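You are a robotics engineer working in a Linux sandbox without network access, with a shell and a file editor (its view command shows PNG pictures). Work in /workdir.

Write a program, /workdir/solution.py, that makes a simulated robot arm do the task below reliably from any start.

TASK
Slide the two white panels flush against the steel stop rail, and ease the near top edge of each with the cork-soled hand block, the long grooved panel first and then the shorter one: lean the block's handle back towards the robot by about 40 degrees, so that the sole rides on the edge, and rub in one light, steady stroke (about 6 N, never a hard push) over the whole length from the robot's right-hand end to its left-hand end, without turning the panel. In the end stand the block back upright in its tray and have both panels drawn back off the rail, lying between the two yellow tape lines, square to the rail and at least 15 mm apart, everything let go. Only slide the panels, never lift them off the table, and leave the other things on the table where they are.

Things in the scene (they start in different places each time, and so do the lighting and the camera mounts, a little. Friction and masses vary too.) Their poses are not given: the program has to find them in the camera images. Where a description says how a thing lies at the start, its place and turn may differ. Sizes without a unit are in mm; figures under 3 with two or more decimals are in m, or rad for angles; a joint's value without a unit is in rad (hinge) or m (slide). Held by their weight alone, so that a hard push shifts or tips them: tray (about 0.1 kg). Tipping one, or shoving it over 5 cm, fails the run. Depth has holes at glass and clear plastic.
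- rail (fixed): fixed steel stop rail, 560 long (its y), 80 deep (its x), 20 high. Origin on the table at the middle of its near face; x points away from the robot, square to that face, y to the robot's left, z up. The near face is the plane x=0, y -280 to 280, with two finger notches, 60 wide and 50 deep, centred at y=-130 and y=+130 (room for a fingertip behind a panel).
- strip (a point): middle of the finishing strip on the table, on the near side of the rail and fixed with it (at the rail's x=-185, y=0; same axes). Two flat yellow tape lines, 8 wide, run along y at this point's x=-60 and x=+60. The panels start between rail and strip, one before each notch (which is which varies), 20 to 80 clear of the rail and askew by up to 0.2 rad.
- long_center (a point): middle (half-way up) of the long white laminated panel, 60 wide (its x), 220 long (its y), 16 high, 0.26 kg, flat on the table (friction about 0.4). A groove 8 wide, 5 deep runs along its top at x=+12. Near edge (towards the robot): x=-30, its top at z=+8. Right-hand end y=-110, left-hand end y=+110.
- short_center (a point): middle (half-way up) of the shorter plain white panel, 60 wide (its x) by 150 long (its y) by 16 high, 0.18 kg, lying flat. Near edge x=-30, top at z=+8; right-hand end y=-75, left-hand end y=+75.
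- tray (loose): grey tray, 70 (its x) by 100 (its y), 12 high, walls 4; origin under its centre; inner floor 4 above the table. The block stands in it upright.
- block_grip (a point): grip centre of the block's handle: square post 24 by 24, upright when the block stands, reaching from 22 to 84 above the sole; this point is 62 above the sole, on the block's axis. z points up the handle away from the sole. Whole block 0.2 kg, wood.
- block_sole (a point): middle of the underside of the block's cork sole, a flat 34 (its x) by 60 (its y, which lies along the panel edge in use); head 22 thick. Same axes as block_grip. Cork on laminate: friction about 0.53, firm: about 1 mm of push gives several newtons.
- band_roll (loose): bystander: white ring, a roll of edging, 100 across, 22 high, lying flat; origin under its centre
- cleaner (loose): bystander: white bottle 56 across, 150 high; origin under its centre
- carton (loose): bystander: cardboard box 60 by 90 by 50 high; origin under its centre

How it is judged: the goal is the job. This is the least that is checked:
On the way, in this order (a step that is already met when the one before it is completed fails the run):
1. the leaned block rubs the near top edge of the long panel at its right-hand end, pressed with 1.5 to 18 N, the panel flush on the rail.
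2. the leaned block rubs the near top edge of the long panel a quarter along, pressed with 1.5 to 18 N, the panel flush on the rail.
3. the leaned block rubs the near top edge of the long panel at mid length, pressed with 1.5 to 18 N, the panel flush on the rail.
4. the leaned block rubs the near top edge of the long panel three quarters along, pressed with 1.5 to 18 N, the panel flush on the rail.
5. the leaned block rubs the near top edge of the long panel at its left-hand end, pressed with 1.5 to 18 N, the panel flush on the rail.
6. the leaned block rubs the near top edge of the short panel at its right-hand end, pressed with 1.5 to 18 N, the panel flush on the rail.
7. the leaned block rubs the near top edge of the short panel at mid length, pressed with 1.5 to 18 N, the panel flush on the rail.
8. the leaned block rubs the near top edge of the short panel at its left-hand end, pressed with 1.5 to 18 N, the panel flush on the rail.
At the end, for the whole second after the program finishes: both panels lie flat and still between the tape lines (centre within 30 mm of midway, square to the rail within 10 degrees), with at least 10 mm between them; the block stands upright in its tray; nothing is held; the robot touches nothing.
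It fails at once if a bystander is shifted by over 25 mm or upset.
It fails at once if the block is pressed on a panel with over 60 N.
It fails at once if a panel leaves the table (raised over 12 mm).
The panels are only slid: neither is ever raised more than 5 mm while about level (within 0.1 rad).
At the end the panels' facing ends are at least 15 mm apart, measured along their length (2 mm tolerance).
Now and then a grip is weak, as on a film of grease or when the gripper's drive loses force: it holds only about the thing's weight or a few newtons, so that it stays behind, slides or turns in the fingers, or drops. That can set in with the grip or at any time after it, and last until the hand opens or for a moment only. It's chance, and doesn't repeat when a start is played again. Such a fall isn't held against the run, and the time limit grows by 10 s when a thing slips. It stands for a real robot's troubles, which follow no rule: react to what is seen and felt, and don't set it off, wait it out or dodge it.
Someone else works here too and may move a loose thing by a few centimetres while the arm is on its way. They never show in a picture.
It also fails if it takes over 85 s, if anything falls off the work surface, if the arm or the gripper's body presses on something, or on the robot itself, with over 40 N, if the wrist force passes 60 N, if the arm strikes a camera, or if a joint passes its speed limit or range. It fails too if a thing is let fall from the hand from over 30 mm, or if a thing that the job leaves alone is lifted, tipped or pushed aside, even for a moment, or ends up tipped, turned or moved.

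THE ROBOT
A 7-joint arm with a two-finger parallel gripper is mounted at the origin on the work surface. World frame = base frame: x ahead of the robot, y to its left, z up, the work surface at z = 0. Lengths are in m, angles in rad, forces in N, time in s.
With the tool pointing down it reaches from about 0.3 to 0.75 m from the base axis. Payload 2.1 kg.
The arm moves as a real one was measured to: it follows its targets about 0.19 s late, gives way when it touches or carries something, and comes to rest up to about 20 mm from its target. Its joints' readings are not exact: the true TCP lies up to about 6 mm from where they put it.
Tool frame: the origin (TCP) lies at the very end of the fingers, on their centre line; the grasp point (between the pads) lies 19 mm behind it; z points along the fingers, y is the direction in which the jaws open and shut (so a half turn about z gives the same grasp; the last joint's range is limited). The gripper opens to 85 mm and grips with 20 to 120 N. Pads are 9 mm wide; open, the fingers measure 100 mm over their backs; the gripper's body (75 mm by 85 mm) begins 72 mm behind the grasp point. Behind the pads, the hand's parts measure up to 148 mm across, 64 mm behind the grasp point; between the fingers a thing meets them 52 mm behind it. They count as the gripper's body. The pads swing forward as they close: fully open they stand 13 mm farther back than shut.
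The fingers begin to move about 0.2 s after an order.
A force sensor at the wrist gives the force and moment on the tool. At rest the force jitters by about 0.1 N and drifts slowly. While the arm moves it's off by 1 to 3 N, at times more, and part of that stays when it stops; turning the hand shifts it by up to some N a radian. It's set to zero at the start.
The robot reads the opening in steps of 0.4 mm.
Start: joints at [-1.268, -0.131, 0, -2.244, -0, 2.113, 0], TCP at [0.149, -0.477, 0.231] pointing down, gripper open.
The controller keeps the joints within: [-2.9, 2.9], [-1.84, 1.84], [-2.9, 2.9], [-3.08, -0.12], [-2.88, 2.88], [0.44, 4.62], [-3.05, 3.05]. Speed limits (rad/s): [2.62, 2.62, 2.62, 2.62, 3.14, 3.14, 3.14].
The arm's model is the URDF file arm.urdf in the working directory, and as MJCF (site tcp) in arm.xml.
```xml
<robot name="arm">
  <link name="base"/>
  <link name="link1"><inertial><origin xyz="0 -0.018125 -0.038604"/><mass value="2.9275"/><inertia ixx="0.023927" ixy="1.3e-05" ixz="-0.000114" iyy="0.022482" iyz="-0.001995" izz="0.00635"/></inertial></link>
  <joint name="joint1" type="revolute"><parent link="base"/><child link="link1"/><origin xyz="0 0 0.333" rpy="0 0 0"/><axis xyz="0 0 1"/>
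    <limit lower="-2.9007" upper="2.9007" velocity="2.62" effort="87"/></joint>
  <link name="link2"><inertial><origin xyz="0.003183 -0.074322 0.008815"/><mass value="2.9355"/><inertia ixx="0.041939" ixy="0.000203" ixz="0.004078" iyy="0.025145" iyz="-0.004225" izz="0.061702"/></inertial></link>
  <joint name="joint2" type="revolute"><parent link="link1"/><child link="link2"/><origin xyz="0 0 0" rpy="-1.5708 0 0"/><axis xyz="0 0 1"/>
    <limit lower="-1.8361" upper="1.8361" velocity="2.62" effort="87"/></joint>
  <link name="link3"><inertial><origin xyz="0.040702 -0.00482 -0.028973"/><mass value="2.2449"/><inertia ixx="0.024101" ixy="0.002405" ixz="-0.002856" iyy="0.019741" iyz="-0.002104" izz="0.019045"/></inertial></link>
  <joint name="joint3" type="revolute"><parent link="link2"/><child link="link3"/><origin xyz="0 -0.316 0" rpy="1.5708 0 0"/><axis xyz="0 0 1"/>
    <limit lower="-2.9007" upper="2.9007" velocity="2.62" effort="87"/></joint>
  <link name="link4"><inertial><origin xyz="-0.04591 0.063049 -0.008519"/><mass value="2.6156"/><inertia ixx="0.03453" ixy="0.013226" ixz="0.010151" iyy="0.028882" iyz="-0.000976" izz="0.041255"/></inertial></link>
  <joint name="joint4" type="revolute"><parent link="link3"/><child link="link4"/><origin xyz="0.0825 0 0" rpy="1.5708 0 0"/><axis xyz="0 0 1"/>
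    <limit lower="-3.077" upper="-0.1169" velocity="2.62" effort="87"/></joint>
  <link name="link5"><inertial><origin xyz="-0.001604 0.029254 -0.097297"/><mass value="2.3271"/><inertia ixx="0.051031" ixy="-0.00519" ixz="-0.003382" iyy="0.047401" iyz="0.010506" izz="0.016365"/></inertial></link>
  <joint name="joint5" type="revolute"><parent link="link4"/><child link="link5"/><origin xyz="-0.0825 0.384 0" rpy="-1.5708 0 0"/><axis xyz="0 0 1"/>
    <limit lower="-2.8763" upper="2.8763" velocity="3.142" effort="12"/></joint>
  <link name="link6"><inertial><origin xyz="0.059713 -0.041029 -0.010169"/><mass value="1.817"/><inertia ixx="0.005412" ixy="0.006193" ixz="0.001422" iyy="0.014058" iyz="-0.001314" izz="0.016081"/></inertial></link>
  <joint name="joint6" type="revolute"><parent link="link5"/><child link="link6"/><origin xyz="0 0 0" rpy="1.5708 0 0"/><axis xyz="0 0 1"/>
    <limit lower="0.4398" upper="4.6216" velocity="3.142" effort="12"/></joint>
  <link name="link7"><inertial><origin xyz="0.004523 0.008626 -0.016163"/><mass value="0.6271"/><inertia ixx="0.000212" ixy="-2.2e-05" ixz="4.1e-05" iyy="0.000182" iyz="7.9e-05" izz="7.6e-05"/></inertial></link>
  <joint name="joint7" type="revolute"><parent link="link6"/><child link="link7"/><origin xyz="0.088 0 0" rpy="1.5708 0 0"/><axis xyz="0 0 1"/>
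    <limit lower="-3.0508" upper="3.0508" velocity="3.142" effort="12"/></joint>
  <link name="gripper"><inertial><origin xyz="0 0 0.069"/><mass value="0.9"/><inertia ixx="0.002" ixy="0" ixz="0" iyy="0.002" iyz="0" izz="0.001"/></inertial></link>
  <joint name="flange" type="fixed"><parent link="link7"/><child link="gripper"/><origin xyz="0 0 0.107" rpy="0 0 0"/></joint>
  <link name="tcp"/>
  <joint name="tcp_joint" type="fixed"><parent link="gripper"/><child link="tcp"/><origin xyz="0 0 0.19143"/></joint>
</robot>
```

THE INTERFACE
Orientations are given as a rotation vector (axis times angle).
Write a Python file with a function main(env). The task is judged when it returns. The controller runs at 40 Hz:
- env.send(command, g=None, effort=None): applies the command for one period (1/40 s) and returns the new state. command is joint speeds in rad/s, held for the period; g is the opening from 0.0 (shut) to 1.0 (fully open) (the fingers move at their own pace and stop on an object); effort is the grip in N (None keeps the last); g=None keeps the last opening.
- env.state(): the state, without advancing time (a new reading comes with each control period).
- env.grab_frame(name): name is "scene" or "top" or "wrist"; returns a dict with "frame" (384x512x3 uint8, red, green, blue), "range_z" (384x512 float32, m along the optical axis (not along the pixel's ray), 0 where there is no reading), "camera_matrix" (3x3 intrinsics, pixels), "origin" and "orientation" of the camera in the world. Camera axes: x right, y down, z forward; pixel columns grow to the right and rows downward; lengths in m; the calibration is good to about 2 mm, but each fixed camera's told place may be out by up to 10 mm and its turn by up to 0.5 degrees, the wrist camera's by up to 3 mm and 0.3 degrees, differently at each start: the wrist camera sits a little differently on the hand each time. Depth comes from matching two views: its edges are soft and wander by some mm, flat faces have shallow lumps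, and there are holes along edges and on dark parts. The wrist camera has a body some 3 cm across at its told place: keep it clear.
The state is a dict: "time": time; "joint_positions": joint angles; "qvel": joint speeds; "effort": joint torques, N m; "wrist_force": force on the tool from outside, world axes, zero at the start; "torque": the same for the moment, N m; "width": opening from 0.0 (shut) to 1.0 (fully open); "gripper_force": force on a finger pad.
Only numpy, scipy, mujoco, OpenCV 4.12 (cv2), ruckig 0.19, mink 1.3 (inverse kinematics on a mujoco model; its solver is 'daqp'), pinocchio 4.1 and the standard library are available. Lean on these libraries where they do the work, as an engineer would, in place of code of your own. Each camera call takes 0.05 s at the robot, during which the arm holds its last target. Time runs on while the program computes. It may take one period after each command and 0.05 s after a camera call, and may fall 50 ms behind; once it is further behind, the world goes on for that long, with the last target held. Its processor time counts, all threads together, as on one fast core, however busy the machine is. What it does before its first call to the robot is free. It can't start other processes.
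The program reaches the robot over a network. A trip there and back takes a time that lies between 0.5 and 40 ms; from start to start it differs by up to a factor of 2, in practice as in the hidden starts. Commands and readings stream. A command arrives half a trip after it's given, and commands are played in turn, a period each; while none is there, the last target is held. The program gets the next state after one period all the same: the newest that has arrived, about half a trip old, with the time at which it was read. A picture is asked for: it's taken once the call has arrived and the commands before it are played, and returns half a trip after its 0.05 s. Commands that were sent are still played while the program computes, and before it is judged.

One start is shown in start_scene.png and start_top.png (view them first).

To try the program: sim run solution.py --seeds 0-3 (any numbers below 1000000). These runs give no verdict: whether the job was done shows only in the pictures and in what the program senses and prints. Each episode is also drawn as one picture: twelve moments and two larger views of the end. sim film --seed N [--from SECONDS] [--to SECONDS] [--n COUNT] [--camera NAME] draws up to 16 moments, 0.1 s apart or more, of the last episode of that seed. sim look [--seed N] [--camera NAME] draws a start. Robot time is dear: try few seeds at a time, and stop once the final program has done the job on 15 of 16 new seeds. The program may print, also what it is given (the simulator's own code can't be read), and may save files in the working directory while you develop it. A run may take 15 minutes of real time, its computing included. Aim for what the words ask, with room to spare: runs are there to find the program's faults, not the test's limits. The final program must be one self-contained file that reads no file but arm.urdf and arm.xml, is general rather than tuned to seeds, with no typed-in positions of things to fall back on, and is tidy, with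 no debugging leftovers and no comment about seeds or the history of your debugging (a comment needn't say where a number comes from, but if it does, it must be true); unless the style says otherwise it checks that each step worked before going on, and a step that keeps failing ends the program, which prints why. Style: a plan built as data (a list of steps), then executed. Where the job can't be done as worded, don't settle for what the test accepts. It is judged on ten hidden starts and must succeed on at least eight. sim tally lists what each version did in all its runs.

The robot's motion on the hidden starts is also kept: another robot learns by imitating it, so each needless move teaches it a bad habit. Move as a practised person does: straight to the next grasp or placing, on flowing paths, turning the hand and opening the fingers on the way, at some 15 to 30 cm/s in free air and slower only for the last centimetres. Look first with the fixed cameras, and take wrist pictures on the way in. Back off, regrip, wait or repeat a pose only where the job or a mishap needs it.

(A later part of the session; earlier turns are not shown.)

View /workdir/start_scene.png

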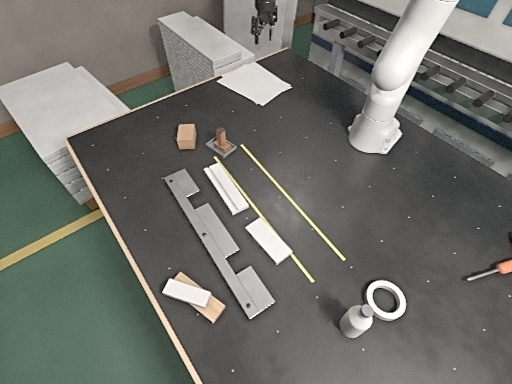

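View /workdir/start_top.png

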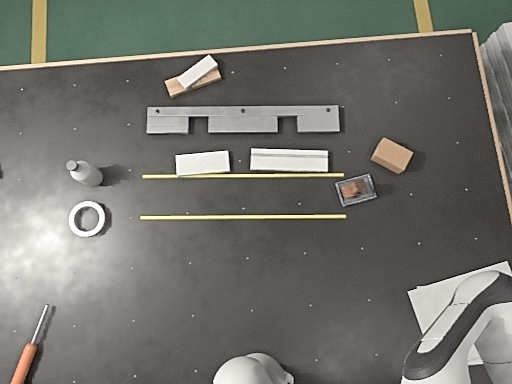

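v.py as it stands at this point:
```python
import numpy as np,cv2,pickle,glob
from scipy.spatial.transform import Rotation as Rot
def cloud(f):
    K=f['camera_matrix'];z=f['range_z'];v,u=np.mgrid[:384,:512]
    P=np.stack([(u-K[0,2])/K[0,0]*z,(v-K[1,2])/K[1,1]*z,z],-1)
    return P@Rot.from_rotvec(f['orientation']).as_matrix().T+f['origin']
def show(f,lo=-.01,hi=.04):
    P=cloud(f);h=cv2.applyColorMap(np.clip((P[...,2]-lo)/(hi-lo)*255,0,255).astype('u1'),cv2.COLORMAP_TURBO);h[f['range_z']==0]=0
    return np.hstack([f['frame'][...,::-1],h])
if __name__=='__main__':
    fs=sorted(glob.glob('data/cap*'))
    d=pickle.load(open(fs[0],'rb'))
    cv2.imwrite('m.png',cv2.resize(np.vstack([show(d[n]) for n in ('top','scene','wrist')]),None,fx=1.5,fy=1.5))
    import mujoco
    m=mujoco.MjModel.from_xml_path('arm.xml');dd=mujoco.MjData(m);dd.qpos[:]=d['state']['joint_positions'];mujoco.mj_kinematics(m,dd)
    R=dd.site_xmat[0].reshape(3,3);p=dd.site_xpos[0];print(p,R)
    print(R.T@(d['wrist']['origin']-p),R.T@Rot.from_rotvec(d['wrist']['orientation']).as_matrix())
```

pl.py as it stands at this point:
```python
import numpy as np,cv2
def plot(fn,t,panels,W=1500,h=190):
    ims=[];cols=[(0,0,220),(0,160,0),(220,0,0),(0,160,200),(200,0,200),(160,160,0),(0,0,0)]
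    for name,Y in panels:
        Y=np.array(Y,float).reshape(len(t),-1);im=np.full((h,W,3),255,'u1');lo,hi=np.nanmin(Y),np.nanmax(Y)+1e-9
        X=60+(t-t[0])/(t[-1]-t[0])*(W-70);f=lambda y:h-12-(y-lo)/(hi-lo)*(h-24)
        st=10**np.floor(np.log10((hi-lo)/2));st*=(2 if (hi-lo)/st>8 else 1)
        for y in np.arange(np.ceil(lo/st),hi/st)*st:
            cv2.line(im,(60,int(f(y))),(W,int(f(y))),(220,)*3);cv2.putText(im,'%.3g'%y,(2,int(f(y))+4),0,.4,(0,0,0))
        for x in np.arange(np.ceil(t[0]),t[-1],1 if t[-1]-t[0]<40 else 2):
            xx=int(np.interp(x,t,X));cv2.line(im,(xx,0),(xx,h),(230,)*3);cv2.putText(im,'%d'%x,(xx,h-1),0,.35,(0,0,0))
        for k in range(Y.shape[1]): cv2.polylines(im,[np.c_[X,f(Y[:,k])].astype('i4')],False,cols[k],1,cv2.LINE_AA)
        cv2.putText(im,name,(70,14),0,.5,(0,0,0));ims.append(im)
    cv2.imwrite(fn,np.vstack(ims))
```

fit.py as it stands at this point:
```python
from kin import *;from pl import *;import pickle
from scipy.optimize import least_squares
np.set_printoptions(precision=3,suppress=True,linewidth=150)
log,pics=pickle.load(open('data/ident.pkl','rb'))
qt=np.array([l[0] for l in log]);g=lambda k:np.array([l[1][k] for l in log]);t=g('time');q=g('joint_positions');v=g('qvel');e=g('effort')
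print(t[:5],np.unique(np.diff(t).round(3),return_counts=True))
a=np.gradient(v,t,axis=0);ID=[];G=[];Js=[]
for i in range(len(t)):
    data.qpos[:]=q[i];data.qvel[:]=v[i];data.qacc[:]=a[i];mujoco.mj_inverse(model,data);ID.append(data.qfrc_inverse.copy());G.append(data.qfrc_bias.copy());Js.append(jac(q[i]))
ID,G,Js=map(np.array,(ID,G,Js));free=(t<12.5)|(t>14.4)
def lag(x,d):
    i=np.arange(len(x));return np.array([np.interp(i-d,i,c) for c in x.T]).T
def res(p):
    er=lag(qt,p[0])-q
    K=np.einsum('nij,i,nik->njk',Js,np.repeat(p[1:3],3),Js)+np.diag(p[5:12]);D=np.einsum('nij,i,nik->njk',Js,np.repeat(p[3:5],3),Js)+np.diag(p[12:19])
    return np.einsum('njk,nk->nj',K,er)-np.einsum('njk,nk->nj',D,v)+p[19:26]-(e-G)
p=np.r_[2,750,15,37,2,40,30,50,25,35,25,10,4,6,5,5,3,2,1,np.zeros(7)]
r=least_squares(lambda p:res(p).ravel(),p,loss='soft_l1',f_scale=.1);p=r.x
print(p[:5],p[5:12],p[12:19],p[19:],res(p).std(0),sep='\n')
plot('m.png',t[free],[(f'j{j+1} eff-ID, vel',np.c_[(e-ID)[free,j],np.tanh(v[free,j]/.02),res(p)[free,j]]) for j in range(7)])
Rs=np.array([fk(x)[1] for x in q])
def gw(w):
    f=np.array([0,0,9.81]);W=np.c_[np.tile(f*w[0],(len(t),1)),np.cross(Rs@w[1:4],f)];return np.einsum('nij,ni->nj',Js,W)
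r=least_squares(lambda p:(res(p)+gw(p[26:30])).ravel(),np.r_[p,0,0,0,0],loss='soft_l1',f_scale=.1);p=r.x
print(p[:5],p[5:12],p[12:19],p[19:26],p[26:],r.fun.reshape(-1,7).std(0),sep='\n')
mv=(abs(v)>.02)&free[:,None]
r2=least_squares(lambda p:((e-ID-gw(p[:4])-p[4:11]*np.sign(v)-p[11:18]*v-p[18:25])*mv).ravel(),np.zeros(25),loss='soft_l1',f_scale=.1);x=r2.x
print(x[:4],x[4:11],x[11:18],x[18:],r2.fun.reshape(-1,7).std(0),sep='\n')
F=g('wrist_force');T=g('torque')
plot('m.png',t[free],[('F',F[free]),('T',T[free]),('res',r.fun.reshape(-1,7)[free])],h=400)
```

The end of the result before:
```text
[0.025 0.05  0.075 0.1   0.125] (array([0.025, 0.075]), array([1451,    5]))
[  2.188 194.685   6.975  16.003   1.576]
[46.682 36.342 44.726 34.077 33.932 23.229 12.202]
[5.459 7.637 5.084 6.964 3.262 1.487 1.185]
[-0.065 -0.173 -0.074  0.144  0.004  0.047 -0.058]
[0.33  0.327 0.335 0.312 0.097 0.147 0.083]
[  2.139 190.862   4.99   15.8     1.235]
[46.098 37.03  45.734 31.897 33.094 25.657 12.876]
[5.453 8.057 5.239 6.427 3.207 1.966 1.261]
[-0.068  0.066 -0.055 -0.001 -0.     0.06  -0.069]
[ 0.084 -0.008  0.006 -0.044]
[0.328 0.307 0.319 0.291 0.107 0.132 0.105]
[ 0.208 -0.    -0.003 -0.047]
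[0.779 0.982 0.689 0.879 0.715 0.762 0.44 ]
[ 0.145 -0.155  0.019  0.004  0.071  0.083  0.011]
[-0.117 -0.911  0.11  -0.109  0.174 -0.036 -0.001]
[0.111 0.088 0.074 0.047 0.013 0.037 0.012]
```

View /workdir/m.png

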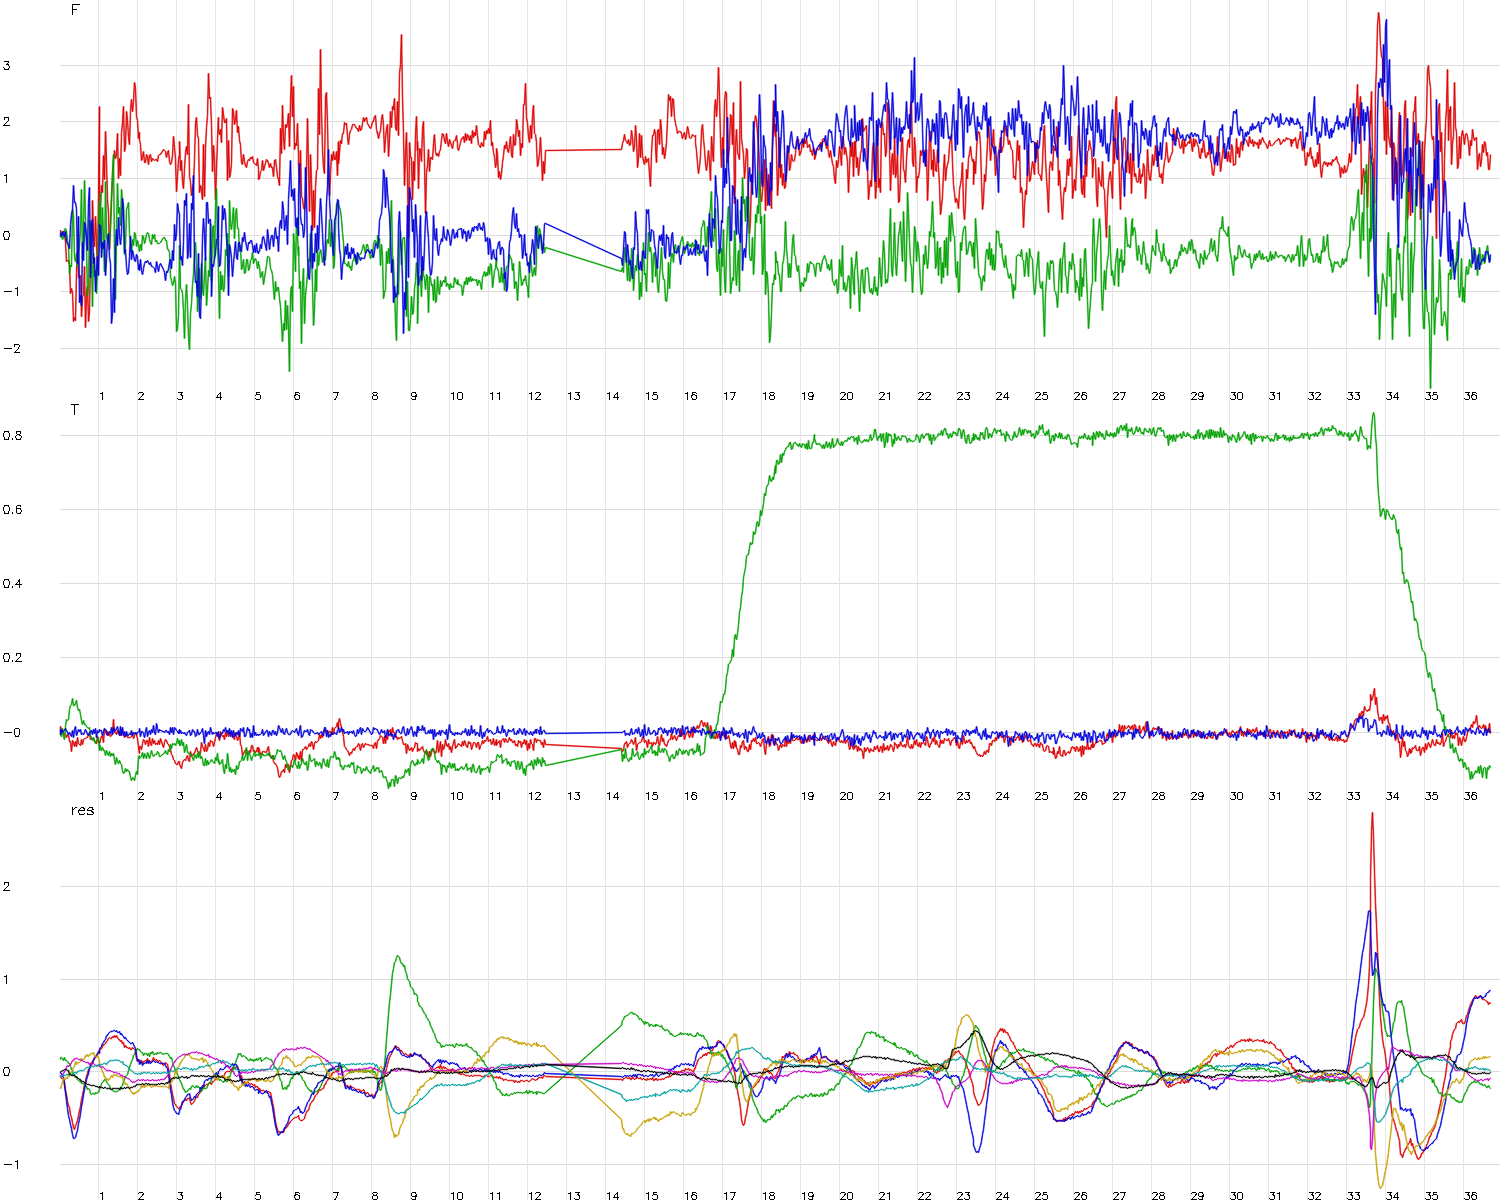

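```bash
cd /workdir; sed -i '/^r=least_squares(lambda p:res(p).ravel/,/^plot/d' fit.py; sed -i '/^r=least_squares(lambda p:(res/,$d' fit.py; cat >> fit.py <<'E'
def res(p):
    er=lag(qt,p[0])-q;J=Js.copy();r=Rs[:,:,2]*p[1]
    J[:,:3]+=np.cross(Js[:,3:],r[:,:,None],axis=1)
    K=np.einsum('nij,i,nik->njk',J,p[2:8],J)+np.diag(p[14:21]);D=np.einsum('nij,i,nik->njk',J,p[8:14],J)+np.diag(p[21:28])
    return np.einsum('njk,nk->nj',K,er)-np.einsum('njk,nk->nj',D,v)+p[28:35]-(e-G)+gw(p[35:39])
p=np.r_[2,-.19,[750]*3,[15]*3,[37]*3,[2]*3,40,30,50,25,35,25,10,4,6,5,5,3,2,1,np.zeros(11)]
r=least_squares(lambda p:res(p).ravel(),p,loss='soft_l1',f_scale=.1,x_scale='jac');p=r.x
for x in np.split(p,[2,8,14,21,28,35]):print(x)
print(res(p).std(0))
E
python fit.py
```

```text
[0.025 0.05  0.075 0.1   0.125] (array([0.025, 0.075]), array([1451,    5]))
[ 2.434 -0.188]
[396.76  409.146 398.814  14.839  14.611  15.018]
[37.08  38.355 35.845  1.711  1.857  1.945]
[39.614 29.825 49.292 24.293 34.647 25.54   9.853]
[4.415 6.708 5.188 5.177 3.107 2.097 0.905]
[ 0.009 -0.061  0.028  0.125  0.002  0.003 -0.093]
[-0.023  0.002 -0.003 -0.014]
[0.089 0.086 0.096 0.16  0.028 0.049 0.028]
```

```bash
cd /workdir; python -c "
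from v import *
log,pics=pickle.load(open('data/ident.pkl','rb'))
cv2.imwrite('m.png',np.vstack([np.hstack([show(pics[i][0],-.01,.1 if i==0 else .03) for i in p]) for p in ((0,1),(2,4))]))
f=pics[0][0];P=cloud(f);hsv=cv2.cvtColor(f['frame'],cv2.COLOR_RGB2HSV)
for lo,hi in ((.08,.095),(.022,.03),(.046,.054),(-.004,.003)):
  m=(P[...,2]>lo)&(P[...,2]<hi)&(f['range_z']>0)&(P[...,1]<-.3);print(lo,np.percentile(hsv[m],[10,50,90],axis=0).tolist())
"
```

View /workdir/m.png

```text
0.08 [[8.0, 68.0, 114.0], [8.0, 80.0, 123.0], [9.0, 86.0, 133.0]]
0.022 [[8.5, 13.0, 120.0], [11.0, 96.0, 163.0], [13.0, 113.0, 190.0]]
0.046 [[13.0, 94.0, 209.0], [13.0, 97.0, 211.0], [13.0, 98.0, 213.0]]
-0.004 [[0.0, 8.0, 73.0], [0.0, 10.0, 86.0], [9.0, 12.0, 107.0]]
```

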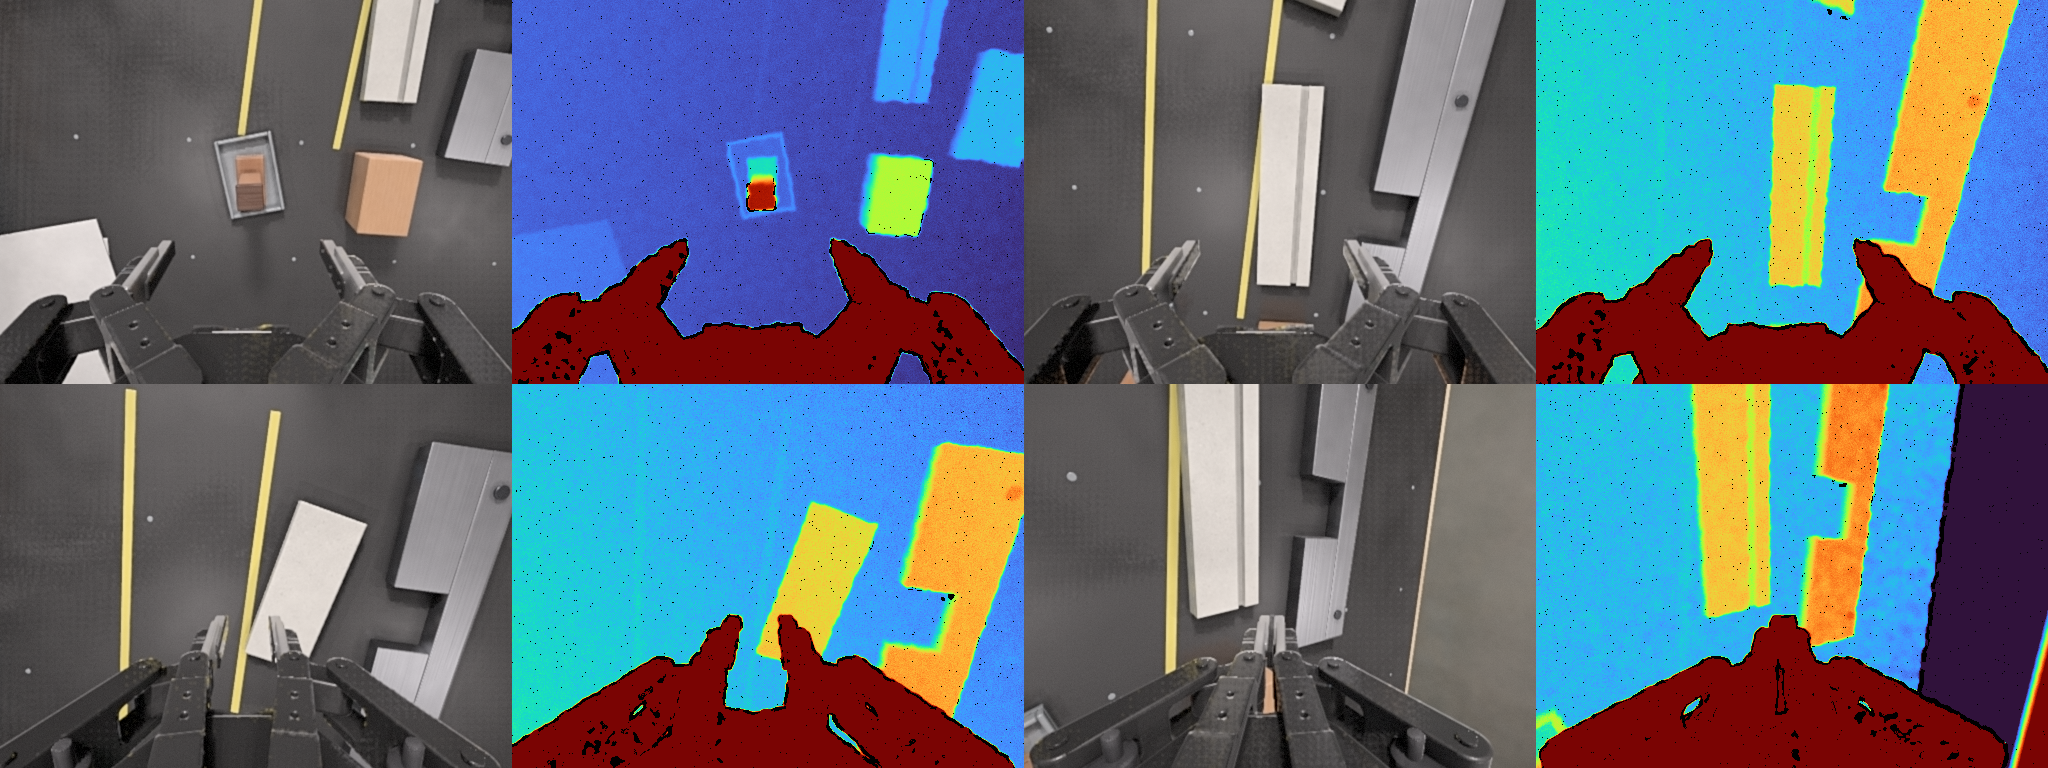

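```bash
cd /workdir; mkdir -p src; cat > src/a_head.py <<'E'
"""Slide two panels against the stop rail, ease their near top edges with the hand block, draw them back.

The job is the list of steps made by build_plan(); main() executes it. Every step checks its own
result by touch and by camera, and is tried again if it fails.

Poses: a thing on the table is (x, y, yaw); the hand is (x, y, z, yaw, lean, roll); the block is a
4x4 matrix with its origin in the middle of the sole. SI units throughout.
"""
from collections import deque
from dataclasses import dataclass

import cv2
import mink
import mujoco
import numpy as np
import ruckig
from scipy.optimize import least_squares
from scipy.spatial.transform import Rotation

cv2.setNumThreads(1)

DT = 1 / 40
UP = np.array([0.0, 0.0, 1.0])

# Sizes of the things.
PANEL_LENGTH = {"long": 0.220, "short": 0.150}
PANEL_WIDTH, PANEL_HEIGHT = 0.060, 0.016
RAIL_LENGTH, RAIL_DEPTH = 0.560, 0.080
NOTCH_Y, NOTCH_WIDTH, NOTCH_DEPTH = 0.130, 0.060, 0.050
STRIP_X = -0.185
TRAY_SIZE, TRAY_HEIGHT, TRAY_FLOOR = (0.070, 0.100), 0.012, 0.004
HEAD_SIZE = (0.034, 0.060, 0.022)
POST_WIDTH, BLOCK_HEIGHT, GRIP_HEIGHT = 0.024, 0.084, 0.062

# The gripper.
FULL_OPENING, PAD_DEPTH, PAD_SWING = 0.085, 0.019, 0.013
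HAND_DOWN = np.array([[0.0, -1, 0], [-1, 0, 0], [0, 0, -1]])  # jaws along x, camera on the left

# How the work is done.
LEAN = np.radians(40)
RUB_FORCE = 6.0
SOLE_RISE = 0.003  # the sole rides this far up the edge, to keep its low side off the table
TIP_HEIGHT = 0.005  # fingertips above the table while they hold a panel
PANEL_GRIP, BLOCK_GRIP = 40.0, 100.0
FREE_SPEED, NEAR_SPEED, SLIDE_SPEED, RUB_SPEED, TOUCH_SPEED = 0.28, 0.16, 0.12, 0.06, 0.016
ATTEMPTS = 4


class StepFailed(Exception):
    """A step did not have the result it should."""


# ------------------------------------------------------------------------------------ geometry

def transform(position=(0, 0, 0), rotation=np.eye(3)):
    matrix = np.eye(4)
    matrix[:3, :3], matrix[:3, 3] = rotation, position
    return matrix


def turned(yaw=0.0, lean=0.0, roll=0.0):
    """Rotation matrix; a positive lean tips the z axis back towards -x."""
    return Rotation.from_euler("ZYX", [yaw, -lean, roll]).as_matrix()


def angles_of(rotation):
    return Rotation.from_matrix(rotation).as_euler("ZYX") * [1, -1, 1]


def hand_matrix(pose):
    return transform(pose[:3], turned(*pose[3:]) @ HAND_DOWN)


def hand_pose(matrix):
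    return np.r_[matrix[:3, 3], angles_of(matrix[:3, :3] @ HAND_DOWN.T)]


def raised(pose, height):
    return pose + np.r_[height * UP, 0, 0, 0]


def to_local(pose, points):
    c, s = np.cos(pose[2]), np.sin(pose[2])
    return (points - pose[:2]) @ np.array([[c, -s], [s, c]])


def to_world(pose, points):
    c, s = np.cos(pose[2]), np.sin(pose[2])
    return np.asarray(points) @ np.array([[c, s], [-s, c]]) + pose[:2]


def compose(frame, pose):
    return np.r_[to_world(frame, pose[:2]), frame[2] + pose[2]]


def relative(frame, pose):
    return np.r_[to_local(frame, pose[:2]), pose[2] - frame[2]]


def box_distance(points, size):
    """Signed distance to a centred box, in two or three dimensions."""
    over = np.abs(points) - np.divide(size, 2)
    return np.linalg.norm(np.maximum(over, 0), axis=-1) + np.minimum(over.max(axis=-1), 0)


def rail_distance(points):
    body = box_distance(points - [RAIL_DEPTH / 2, 0], (RAIL_DEPTH, RAIL_LENGTH))
    folded = np.stack([points[..., 0], np.abs(points[..., 1]) - NOTCH_Y], axis=-1)
    return np.maximum(body, -box_distance(folded, (2 * NOTCH_DEPTH, NOTCH_WIDTH)))


def panel_distance(name):
    return lambda points: box_distance(points, (PANEL_WIDTH, PANEL_LENGTH[name]))


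def tray_distance(points):
    return box_distance(points, TRAY_SIZE)


def block_distance(points):
    head = box_distance(points - UP * HEAD_SIZE[2] / 2, HEAD_SIZE)
    post = box_distance(points - UP * BLOCK_HEIGHT / 2, (POST_WIDTH, POST_WIDTH, BLOCK_HEIGHT))
    return np.minimum(head, post)


def fingertip_setback(opening):
    """How far the fingertips stand behind the TCP at an opening."""
    return PAD_SWING * (opening / FULL_OPENING) ** 2


E
cat > src/b_arm.py <<'E'
# -------------------------------------------------------------------------------------- motion

class Leg:
    """A straight, jerk-limited displacement of the hand. Legs add up, so overlaps round corners."""

    ACCELERATION, JERK = 0.8, 5.0
    TURN_RADIUS = 0.35  # a turn takes as long as a path of this length per radian

    def __init__(self, shift, speed):
        self.shift, self.time = shift, 0.0
        self.length = max(self.size(shift), 1e-6)
        wish = ruckig.InputParameter(1)
        wish.current_position, wish.target_position = [0.0], [self.length]
        wish.max_velocity, wish.max_acceleration, wish.max_jerk = [speed], [self.ACCELERATION], [self.JERK]
        self.profile = ruckig.Trajectory(1)
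        ruckig.Ruckig(1).calculate(wish, self.profile)

    @classmethod
    def size(cls, shift):
        return max(np.linalg.norm(shift[:3]), cls.TURN_RADIUS * np.linalg.norm(shift[3:]))

    def remainder(self):
        return self.shift * (1 - self.profile.at_time(self.time)[0][0] / self.length)


class Arm:
    """Makes the compliant arm follow hand paths closely, and press with a set force.

    The robot pulls its joints towards a target with springs and dampers. The target is therefore
    set ahead of the wanted motion by what damping, inertia and friction take, plus feedback.
    """

    JOINT_SPRING = np.diag([40.0, 30, 50, 25, 35, 25, 10])
    JOINT_DAMPER = np.diag([4.0, 6, 5, 5, 3, 2, 1])
    FLANGE_SPRING = np.diag([400.0, 400, 400, 15, 15, 15])
    FLANGE_DAMPER = np.diag([37.0, 37, 37, 2, 2, 2])
    FRICTION = 0.85 * np.array([0.78, 0.98, 0.69, 0.88, 0.71, 0.76, 0.44])
    SMOOTHING, DAMPING_RATIO = 12.0, 0.75  # the wanted joint motion is the path through this filter
    GAIN, INTEGRAL_GAIN, FORCE_GAIN = 0.4, 3.0, 0.004
    JOINT_PACE, COMMAND_LIMIT, FORCE_LIMIT = 1.4, 2.2, 35.0

    def __init__(self, env):
        self.model = mujoco.MjModel.from_xml_path("arm.xml")
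        self.data = mujoco.MjData(self.model)
        self.hand_task = mink.FrameTask("tcp", "site", position_cost=1.0, orientation_cost=0.3)
        # Keeping joint 5 near zero swings the elbow out for the lean, so the wrist never flips.
        self.posture_task = mink.PostureTask(self.model, cost=[0, 0, 0.01, 0, 0.02, 0, 0])
        self.posture_task.set_target(np.zeros(7))
        self.limits = [mink.ConfigurationLimit(self.model, min_distance_from_limits=0.06)]
        self.env = env
        self.state = env.state()
        joints = np.array(self.state["joint_positions"])
        self.solver = mink.Configuration(self.model, joints)
        self.target, self.wanted, self.wanted_speed = joints.copy(), joints.copy(), np.zeros(7)
        self.past = deque([joints] * 3, maxlen=3)
        self.trim = np.zeros(7)
        self.goal = hand_pose(self.hand())
        self.reference = self.goal.copy()
        self.legs, self.pace = [], 1.0
        self.opening, self.effort = 1.0, PANEL_GRIP
        self.readings = deque([np.array(self.state["wrist_force"])], maxlen=10)
        self.zero = np.zeros(3)
        self.pressing = None  # (direction, force)
        self.yielding, self.yield_until = [], 0.0

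    # Readings

    @property
    def time(self):
        return self.state["time"]

    @property
    def width(self):
        return self.state["width"] * FULL_OPENING

    def hand(self, joints=None):
        self.data.qpos[:] = self.state["joint_positions"] if joints is None else joints
        mujoco.mj_kinematics(self.model, self.data)
        return transform(self.data.site_xpos[0], self.data.site_xmat[0].reshape(3, 3))

    def position(self):
        return self.hand()[:3, 3]

    def force(self, samples=3):
        return np.mean(list(self.readings)[-samples:], axis=0) - self.zero

    def tare(self):
        self.zero = np.mean(self.readings, axis=0)

    def remaining(self):
        return Leg.size(sum((leg.remainder() for leg in self.legs), np.zeros(6)))

    def picture(self, camera):
        frame = self.env.grab_frame(camera)
        self.state = self.env.state()
        for _ in range(2):  # the periods that pass during the call
            self.advance_wanted()
        return frame

    # Orders

    def move(self, pose, speed):
        """Start towards a pose at once, on top of the motion that is still under way."""
        self.legs.append(Leg(pose - self.goal, speed))
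        self.goal = np.array(pose)

    def shift(self, offset, speed):
        self.move(self.goal + np.r_[offset, 0, 0, 0], speed)

    def halt(self):
        self.legs, self.goal = [], self.reference.copy()

    def set_fingers(self, opening, effort=None):
        self.opening, self.effort = opening / FULL_OPENING, effort or self.effort

    def press(self, direction, force):
        """From now on feel forward along a direction and hold a force there."""
        self.pressing = (direction, force)
        self.yield_along(direction)

    def yield_along(self, direction):
        """Stop correcting position errors along a direction in which contact is expected."""
        self.yielding, self.yield_until = self.yielding + [direction], np.inf

    def relax(self):
        """Take the pressure off where the hand is, and return to pure position control."""
        self.halt()
        self.pressing = None
        lead = self.reference[:3] - self.position()
        for direction in self.yielding:
            self.goal[:3] -= direction * (direction @ lead)
        self.yield_until = self.time + 0.25

    def run(self, within=0.0, until=lambda: False):
        """Go on until the path has no more than a distance left. True if `until` ended it first."""
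        while self.legs and self.remaining() > within:
            self.tick()
            if until():
                return True
        return False

    def wait(self, seconds, until=lambda: False):
        for _ in range(round(seconds / DT)):
            self.tick()
            if until():
                return True
        return False

    def settle(self, tolerance=0.002):
        self.run()
        self.wait(0.6, until=lambda: np.linalg.norm(self.position() - self.goal[:3]) < tolerance)

    # The control period

    def tick(self):
        self.advance_path()
        self.advance_wanted()
        command = (self.joint_target() - self.target) / DT
        command /= max(1.0, np.abs(command).max() / self.COMMAND_LIMIT)
        self.target = self.target + command * DT
        self.state = self.env.send(command, self.opening, self.effort)
        self.readings.append(np.array(self.state["wrist_force"]))

    def advance_path(self):
        for leg in self.legs:
            leg.time += DT * self.pace
        self.legs = [leg for leg in self.legs if leg.time < leg.profile.duration]
        if self.pressing:
            direction, force = self.pressing
            lack = force + self.force(2) @ direction
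            self.goal[:3] += direction * np.clip(self.FORCE_GAIN * lack, -0.05, TOUCH_SPEED) * DT
        if self.time > self.yield_until:
            self.yielding = []
        reference = self.goal - sum((leg.remainder() for leg in self.legs), np.zeros(6))
        self.posture_task.gain = min(0.1, 6 * Leg.size(reference - self.reference))
        self.reference = reference
        self.hand_task.set_target(mink.SE3.from_matrix(hand_matrix(reference)))
        speed = mink.solve_ik(self.solver, [self.hand_task, self.posture_task], DT, "daqp",
                              damping=5e-5, limits=self.limits)
        self.solver.integrate_inplace(speed, DT)
        load = max(np.abs(speed).max() / self.JOINT_PACE, 1e-3)
        self.pace = float(np.clip(self.pace / load, max(0.2, self.pace - 0.1), min(1.0, self.pace + 0.04)))

    def advance_wanted(self):
        before = self.wanted_speed
        for _ in range(5):
            pull = self.SMOOTHING * (self.solver.q - self.wanted) - 2 * self.DAMPING_RATIO * self.wanted_speed
            self.wanted_speed = self.wanted_speed + self.SMOOTHING * pull * DT / 5
            self.wanted = self.wanted + self.wanted_speed * DT / 5
        self.wanted_acceleration = (self.wanted_speed - before) / DT
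        self.past.append(self.wanted)

    def joint_target(self):
        self.hand()
        mujoco.mj_comPos(self.model, self.data)
        mujoco.mj_crb(self.model, self.data)
        tip, flange, inertial = np.zeros((6, 7)), np.zeros((6, 7)), np.zeros(7)
        mujoco.mj_jacSite(self.model, self.data, tip[:3], tip[3:], 0)
        mujoco.mj_jacBody(self.model, self.data, flange[:3], flange[3:], self.model.body("gripper").id)
        mujoco.mj_mulM(self.model, self.data, inertial, self.wanted_acceleration)
        spring = self.JOINT_SPRING + flange.T @ self.FLANGE_SPRING @ flange
        damper = self.JOINT_DAMPER + flange.T @ self.FLANGE_DAMPER @ flange

        error = self.past[0] - self.state["joint_positions"]
        for direction in self.yielding:
            error -= np.linalg.pinv(tip)[:, :3] @ direction * (direction @ tip[:3] @ error)
        self.trim = np.clip(self.trim + self.INTEGRAL_GAIN * error * DT, -0.1, 0.1)
        friction = self.FRICTION * np.tanh((self.wanted_speed + 2.0 * error) / 0.025)
        torque = damper @ self.wanted_speed + 0.6 * inertial + friction
        return self.wanted + np.linalg.solve(spring, torque) + self.GAIN * error + self.trim


E
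cat > fake.py <<'E'
import numpy as np,mujoco
from collections import deque
class Fake:
    def __init__(s,delay=.045,fs=1,seed=0):
        s.m=m=mujoco.MjModel.from_xml_path('arm.xml');m.opt.timestep=.0025;m.dof_frictionloss[:]=fs*np.array([.78,.98,.69,.88,.71,.76,.44]);m.opt.noslip_iterations=3
        m.dof_solimp[:,:2]=.99;m.dof_solref[:,0]=.005
        s.d=mujoco.MjData(m);s.d.qpos[:]=[-1.268,-0.122,0,-2.243,0,2.113,0];s.qt=np.array([-1.268,-0.131,0,-2.244,0,2.113,0]);s.buf=deque([s.qt]*int(delay/.0025),maxlen=int(delay/.0025))
        s.F=np.zeros(3);s.wall=None;s.log=[];s.r=np.random.default_rng(seed);s.arm=None
    def state(s): return dict(time=s.d.time,joint_positions=s.d.qpos.copy(),qvel=s.d.qvel.copy(),wrist_force=s.F+s.r.normal(size=3)*.5,width=1.)
    def grab_frame(s,n): s.send(np.zeros(7));s.send(np.zeros(7))
    def send(s,c,g=None,e=None):
        m,d=s.m,s.d;s.qt=s.qt+c*.025
        for i in range(10):
            s.buf.append(s.qt);mujoco.mj_step1(m,d);J=np.zeros((6,7));Jt=np.zeros((3,7));mujoco.mj_jacBody(m,d,J[:3],J[3:],8)
            p=d.site_xpos[0]+d.site_xmat[0].reshape(3,3)[:,2]*.043;mujoco.mj_jac(m,d,Jt,None,p,8)
            K=np.diag([40,30,50,25,35,25,10])+J.T@np.diag([400]*3+[15]*3)@J;D=np.diag([4,6,5,5,3,2,1])+J.T@np.diag([37]*3+[2]*3)@J
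            s.F=np.zeros(3)
            if s.wall:
                p0,n=s.wall;v=Jt@d.qvel;pen=(p0-p)@n
                if pen>0: f=max(0,4000*pen-30*v@n);vt=v-n*(v@n);s.F=f*n-.53*f*vt/(np.linalg.norm(vt)+.004)
            d.qfrc_applied[:]=K@(s.buf[0]-d.qpos)-D@d.qvel+d.qfrc_bias+Jt.T@s.F+J[:3].T@[0,0,-3];mujoco.mj_step2(m,d)
        if s.arm:
            a=s.arm;s.log.append(np.r_[d.time,(a.hand(d.qpos)[:3,3]-a.hand(a.past[1])[:3,3])*1e3,s.F,d.qvel,c,d.site_xpos[0],a.pace,(d.qpos-a.past[1])])
        return s.state()
E
cat > tune.py <<'E'
exec(open('src/a_head.py').read()+open('src/b_arm.py').read())
from fake import Fake;from pl import plot
import sys
def trial(x=.58,yaw=0,y0=-.28,**k):
    e=Fake(**k);a=Arm(e);e.arm=a;n=turned(yaw,LEAN)[:,2];ey=turned(yaw)[:,1]
    a.move(np.r_[.52,-.15,.07,0,0,0],.28);a.run(.1);a.picture('w');a.run(.02);a.picture('w');a.shift(-.065*UP,.16);a.settle();a.wait(.5)
    a.shift([.06,.01,0],.12);a.settle();a.wait(.4);a.shift(.12*UP,.28);a.run(.06);a.move(np.r_[.42,-.42,.125,.2,0,0],.28);a.run(.02);a.shift(-.08*UP,.16);a.settle();a.wait(.5)
    a.shift(.08*UP,.2);a.run(.03);edge=np.r_[x,0,.016]+ey*y0;e.wall=(edge,n)
    a.move(np.r_[edge+n*.11,yaw,LEAN,0],.28);a.run(.02);e.wall=(edge,n);a.shift(-n*.057,.16);a.run();a.press(-n,6);a.wait(3,lambda:a.force()@n>4.5);i0=len(e.log)
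    a.shift(ey*.22,.06);a.run();a.wait(.15);i1=len(e.log);a.relax();a.shift(n*.03,.16);a.run(.015);a.shift(ey*.15,.28);a.run(.02);a.shift(-n*.02,.16);a.run()
    a.press(-n,6);a.wait(3,lambda:a.force()@n>4.5);i2=len(e.log);a.shift(ey*.2,.06);a.run();a.wait(.15);i3=len(e.log);a.relax();a.shift(n*.06,.2);a.run(.03);e.wall=None
    a.move(np.r_[.42,-.42,.125,.2,0,0],.28);a.run();a.wait(1.5)
    L=np.array(e.log);f=np.r_[L[i0:i1,4:7]@n,L[i2:i3,4:7]@n];print(x,yaw,k,'F %.1f %.1f sd %.2f'%(f.min(),f.max(),f.std()),'vmax %.2f'%abs(L[:,7:14]).max(),'pace %.2f'%L[:,24].min(),'T %.1f'%L[-1,0],a.solver.q.round(2))
    return L,n
if __name__=='__main__':
    for x,yaw in ((.53,.18),(.53,-.18),(.68,.18),(.68,-.18)): trial(x,yaw,delay=.07,fs=.85);trial(x,yaw,y0=-.35,delay=.03,fs=1.15)
    L,n=trial()
    plot('m.png',L[:,0],[('P',L[:,21:24]),('err mm',L[:,1:4]),('Fn',L[:,4:7]@n),('qvel',L[:,7:14]),('cmd',L[:,14:21]),('qerr',L[:,25:])],h=220)
E
time python tune.py
```

View /workdir/m.png

```text
0.53 0.18 {'delay': 0.07, 'fs': 0.85} F 2.7 7.6 sd 0.82 vmax 1.73 pace 0.52 T 27.8 [-0.59  0.27 -0.2  -2.02  0.07  2.29  0.54]
0.53 0.18 {'delay': 0.03, 'fs': 1.15} F 3.5 7.5 sd 0.68 vmax 2.13 pace 0.38 T 27.5 [-0.54  0.28 -0.26 -2.02  0.09  2.29  0.52]
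0.53 -0.18 {'delay': 0.07, 'fs': 0.85} F 1.3 10.1 sd 1.55 vmax 1.65 pace 0.20 T 28.2 [-0.16  0.34 -0.66 -2.02  0.27  2.27  0.4 ]
0.53 -0.18 {'delay': 0.03, 'fs': 1.15} F 4.4 7.1 sd 0.59 vmax 1.76 pace 0.25 T 28.8 [-0.14  0.34 -0.68 -2.02  0.28  2.27  0.4 ]
0.68 0.18 {'delay': 0.07, 'fs': 0.85} F 3.4 7.3 sd 0.71 vmax 2.22 pace 0.20 T 28.7 [-1.36  0.32  0.6  -2.02 -0.24  2.28  0.75]
0.68 0.18 {'delay': 0.03, 'fs': 1.15} F 2.0 7.8 sd 0.86 vmax 1.56 pace 0.20 T 28.0 [-1.33  0.32  0.57 -2.02 -0.22  2.28  0.74]
0.68 -0.18 {'delay': 0.07, 'fs': 0.85} F 3.2 6.8 sd 0.69 vmax 1.60 pace 0.58 T 27.7 [-0.65  0.27 -0.15 -2.02  0.05  2.29  0.55]
0.68 -0.18 {'delay': 0.03, 'fs': 1.15} F 4.4 6.9 sd 0.47 vmax 1.49 pace 0.61 T 27.0 [-0.68  0.27 -0.11 -2.02  0.04  2.29  0.56]
0.58 0 {} F 3.1 7.4 sd 0.69 vmax 1.65 pace 0.23 T 29.2 [-0.15  0.34 -0.67 -2.02  0.27  2.27  0.4 ]

real	0m8.179s
user	0m8.586s
sys	0m0.119s
```

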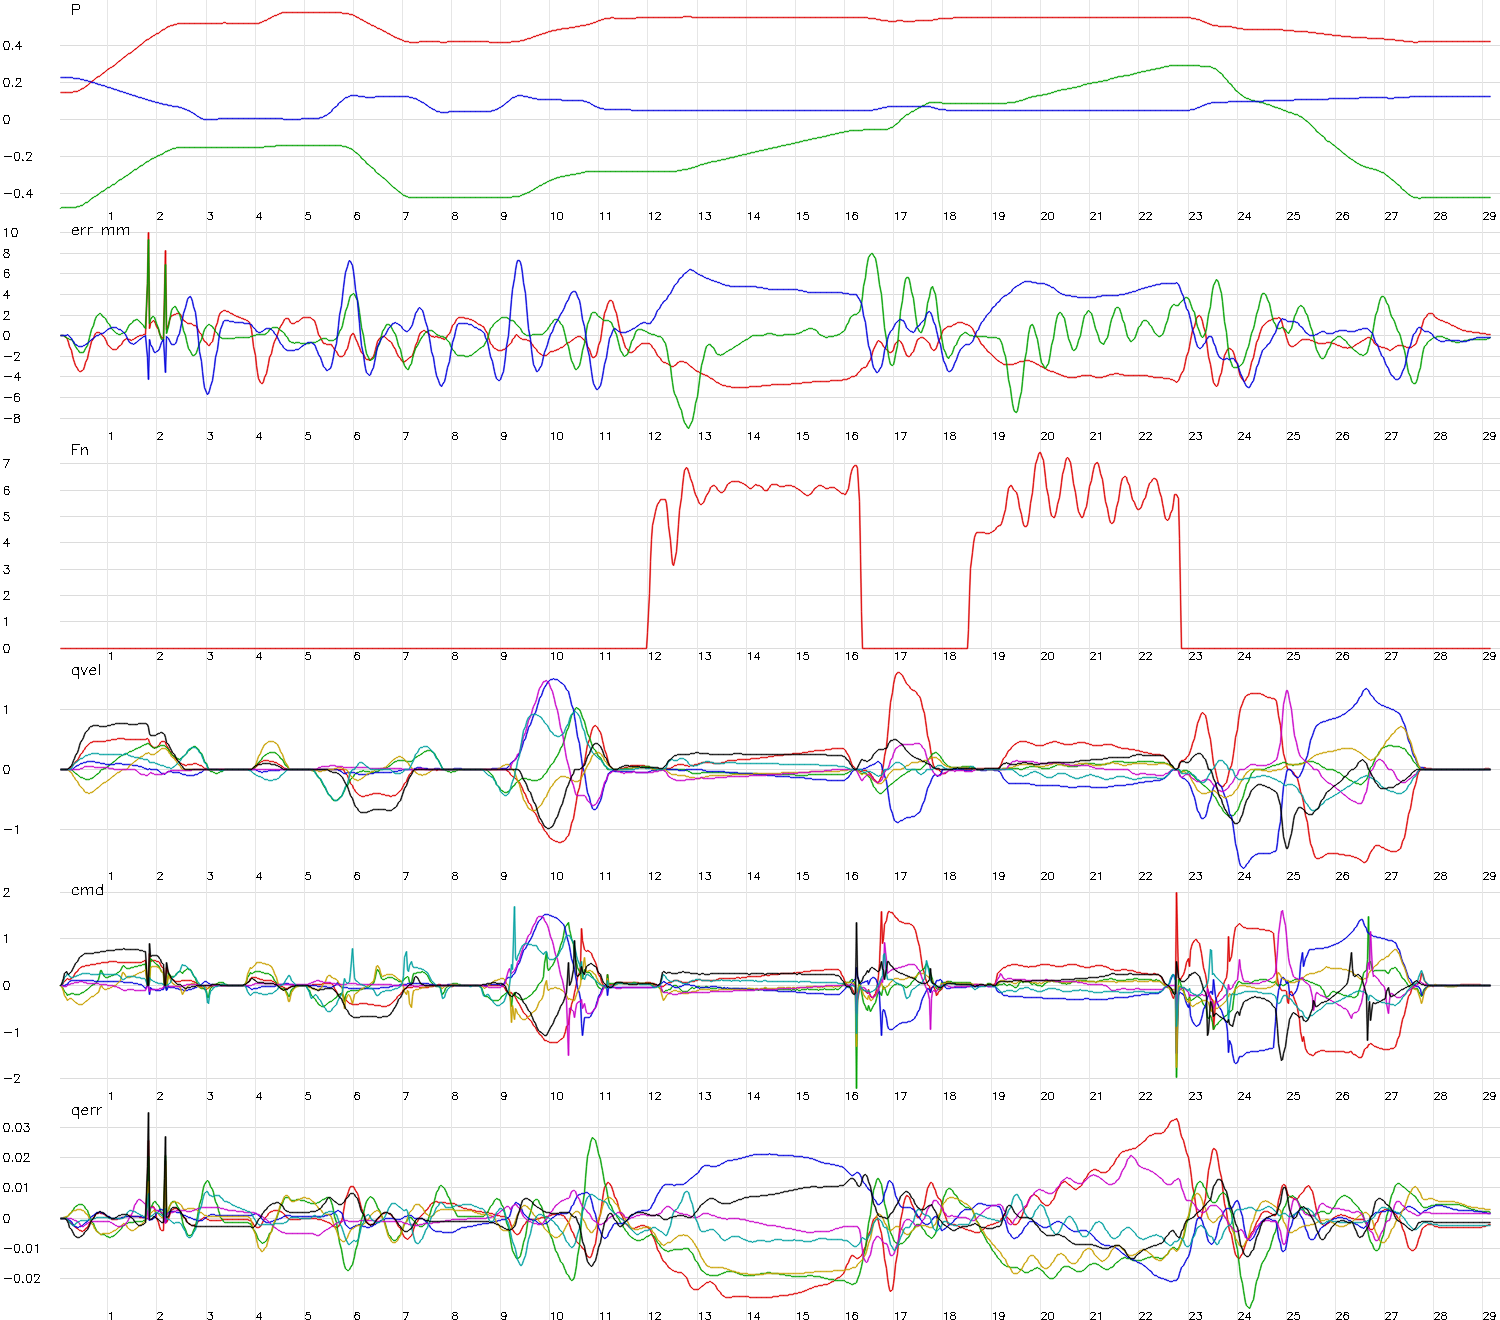

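```bash
cd /workdir; cat > kin3.py <<'E'
exec(open('src/a_head.py').read()+open('src/b_arm.py').read())
from fake import Fake
import itertools
from multiprocessing import Pool
def trial(P,x,yaw,yc,side,tray):
    e=Fake();a=Arm(e);w1,w3,w5,g,dm=P;Q=[];n=turned(yaw,LEAN)[:,2];ey=turned(yaw)[:,1]
    a.posture_task=mink.PostureTask(a.model,cost=np.array([w1,0,w3,0,w5,0,0])*.01)
    def tick():
        for leg in a.legs: leg.time+=DT
        a.legs=[l for l in a.legs if l.time<l.profile.duration]
        r=a.goal-sum((leg.remainder() for leg in a.legs),np.zeros(6));a.posture_task.gain=min(.2,g*Leg.size(r-a.reference));a.reference=r
        a.posture_task.set_target(np.r_[np.arctan2(r[1],r[0]),np.zeros(6)])
        a.hand_task.set_target(mink.SE3.from_matrix(hand_matrix(r)));v=mink.solve_ik(a.solver,[a.hand_task,a.posture_task],DT,'daqp',damping=dm,limits=a.limits);a.solver.integrate_inplace(v,DT);Q.append(a.solver.q)
    a.tick=tick
    a.move(np.r_[tray,.13,0,0,0],.28);a.run();c=np.r_[x,yc,.016]
    for k,(y,h) in enumerate(((side*.13,.11),(-side*.13,.075))):
        a.move(np.r_[c+ey*(y-h)+n*(.11 if k==0 else .073),yaw,LEAN,0],.28);a.run(.02);a.move(np.r_[c+ey*(y-h)+n*.043,yaw,LEAN,0],.16);a.run();a.shift(ey*2*h,.15);a.run()
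        if k==0:a.shift(n*.03,.16);a.run(.015)
    a.shift(n*.03,.2);a.run(.015);a.move(np.r_[a.goal[:2],.13,yaw,0,0],.28);a.run(.2);a.move(np.r_[tray,.13,0,0,0],.28);a.run()
    Q=np.array(Q);V=np.diff(Q,axis=0)*40
    return (V**2).sum()/40,abs(V).max(),abs(Q[:,4]).max(),abs(Q[-1,2]),abs(Q[:,6]).max()
def ev(P):
    r=np.array([trial(P,x,yaw,yc,s,t) for (x,t) in ((.54,(.38,-.45)),(.66,(.55,-.42))) for yaw,yc in ((.15,.1),(-.15,-.1),(.15,-.1),(-.15,.1)) for s in (1,-1)])
    return P,r.mean(0).round(2),r.max(0).round(2)
with Pool(4) as p:
    R=p.map(ev,[(w1,w3,w5,g,dm) for (w1,w3) in ((0,1),(.7,.7)) for w5 in (1,1.5,2.2) for g in (3,6,12) for dm in (1e-5,1e-4)])
for r in sorted(R,key=lambda r:r[1][0]):print(*r)
E
time OMP_NUM_THREADS=1 OPENBLAS_NUM_THREADS=1 python kin3.py
```

```text
(0, 1, 2.2, 3, 0.0001) [24.06  3.87  1.36  0.56  1.69] [52.71  7.54  2.82  1.96  2.58]
(0.7, 0.7, 2.2, 3, 0.0001) [24.25  4.01  1.45  0.66  1.66] [47.16 10.91  2.82  1.96  2.61]
(0.7, 0.7, 2.2, 6, 0.0001) [24.55  3.84  1.18  0.35  1.79] [55.83 13.41  2.82  1.8   2.68]
(0, 1, 2.2, 6, 1e-05) [24.69  4.33  0.76  0.48  1.96] [68.32 18.62  2.43  2.15  2.78]
(0, 1, 2.2, 6, 0.0001) [25.08  3.81  1.18  0.31  1.79] [63.   12.86  2.82  1.8   2.71]
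(0.7, 0.7, 1.5, 12, 0.0001) [25.54  4.21  1.3   0.28  1.83] [54.14 17.38  2.82  1.8   2.75]
(0, 1, 2.2, 3, 1e-05) [25.57  4.32  0.87  0.43  1.88] [85.04 23.3   2.61  1.96  2.72]
(0.7, 0.7, 1.5, 6, 0.0001) [25.9   4.36  1.59  0.6   1.66] [61.41 13.18  2.82  1.96  2.58]
(0, 1, 2.2, 12, 0.0001) [25.93  4.25  1.01  0.37  1.91] [65.63 14.4   2.71  1.96  2.77]
(0, 1, 1.5, 12, 0.0001) [26.03  4.29  1.3   0.25  1.82] [57.2  17.53  2.82  1.8   2.82]
(0, 1, 2.2, 12, 1e-05) [26.39  4.5   0.72  0.42  2.01] [71.78 17.14  2.36  2.13  2.78]
(0.7, 0.7, 2.2, 6, 1e-05) [26.49  4.21  0.82  0.38  1.95] [71.6  18.21  2.57  1.96  2.74]
(0.7, 0.7, 2.2, 12, 1e-05) [26.61  4.6   0.71  0.43  2.  ] [73.61 18.67  2.36  2.15  2.74]
(0.7, 0.7, 2.2, 3, 1e-05) [26.68  4.92  0.86  0.47  1.89] [87.04 25.57  2.81  1.96  2.67]
(0.7, 0.7, 2.2, 12, 0.0001) [26.83  3.93  1.06  0.25  1.93] [63.91 10.27  2.82  1.96  2.73]
(0.7, 0.7, 1.5, 3, 1e-05) [27.85  4.81  1.24  0.45  1.76] [93.09 24.06  2.82  1.8   2.68]
(0, 1, 1.5, 6, 0.0001) [27.92  5.07  1.52  0.44  1.67] [72.53 15.24  2.82  1.8   2.54]
(0, 1, 1.5, 3, 1e-05) [28.54  5.04  1.26  0.39  1.75] [86.61 26.52  2.82  1.8   2.77]
(0, 1, 1.5, 3, 0.0001) [28.79  5.34  1.88  0.83  1.69] [60.55 13.6   2.82  1.96  2.62]
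(0.7, 0.7, 1.5, 6, 1e-05) [29.58  4.92  1.2   0.28  1.84] [85.36 26.12  2.82  1.8   2.78]
(0, 1, 1.5, 6, 1e-05) [29.59  5.31  1.18  0.25  1.88] [90.98 26.14  2.82  1.96  2.85]
(0, 1, 1.5, 12, 1e-05) [30.14  5.7   1.1   0.29  1.95] [85.59 25.14  2.77  1.96  2.92]
(0.7, 0.7, 1.5, 12, 1e-05) [30.54  5.91  1.09  0.32  1.95] [80.97 24.34  2.82  1.96  2.78]
(0.7, 0.7, 1.5, 3, 0.0001) [31.57  6.21  1.87  0.88  1.58] [59.59 20.83  2.82  1.8   2.71]
(0.7, 0.7, 1, 3, 0.0001) [35.67  6.24  2.3   0.76  1.73] [129.72  23.97   2.82   1.8    2.99]
(0, 1, 1, 3, 0.0001) [37.89  7.01  2.39  0.74  1.73] [132.23  23.92   2.82   1.8    2.74]
(0.7, 0.7, 1, 12, 1e-05) [38.03  6.03  1.64  0.11  1.88] [115.5   22.92   2.82   0.42   2.99]
(0.7, 0.7, 1, 6, 0.0001) [38.23  7.21  2.27  0.77  1.71] [131.73  28.95   2.82   1.8    2.7 ]
(0.7, 0.7, 1, 12, 0.0001) [40.17  7.16  2.04  0.44  1.62] [162.78  33.47   2.82   1.8    2.55]
(0, 1, 1, 6, 0.0001) [40.68  7.85  2.35  0.76  1.7 ] [126.7   27.81   2.82   1.8    2.58]
(0, 1, 1, 12, 0.0001) [44.07  7.84  1.94  0.39  1.67] [202.33  34.66   2.82   1.8    2.49]
(0, 1, 1, 12, 1e-05) [50.02  7.5   1.75  0.08  1.85] [204.87  28.81   2.82   0.37   2.99]
(0.7, 0.7, 1, 6, 1e-05) [52.32  8.51  1.69  0.38  1.74] [290.13  38.36   2.82   1.8    2.59]
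(0, 1, 1, 3, 1e-05) [56.06 10.16  1.96  0.47  1.61] [230.88  37.53   2.82   1.66   2.57]
(0, 1, 1, 6, 1e-05) [61.17  9.59  1.78  0.26  1.75] [368.79  49.28   2.82   1.78   2.99]
(0.7, 0.7, 1, 3, 1e-05) [155.49  14.83   1.99   0.64   1.66] [1746.82   99.27    2.82    1.8     2.76]

real	0m11.644s
user	0m42.698s
sys	0m1.123s
```

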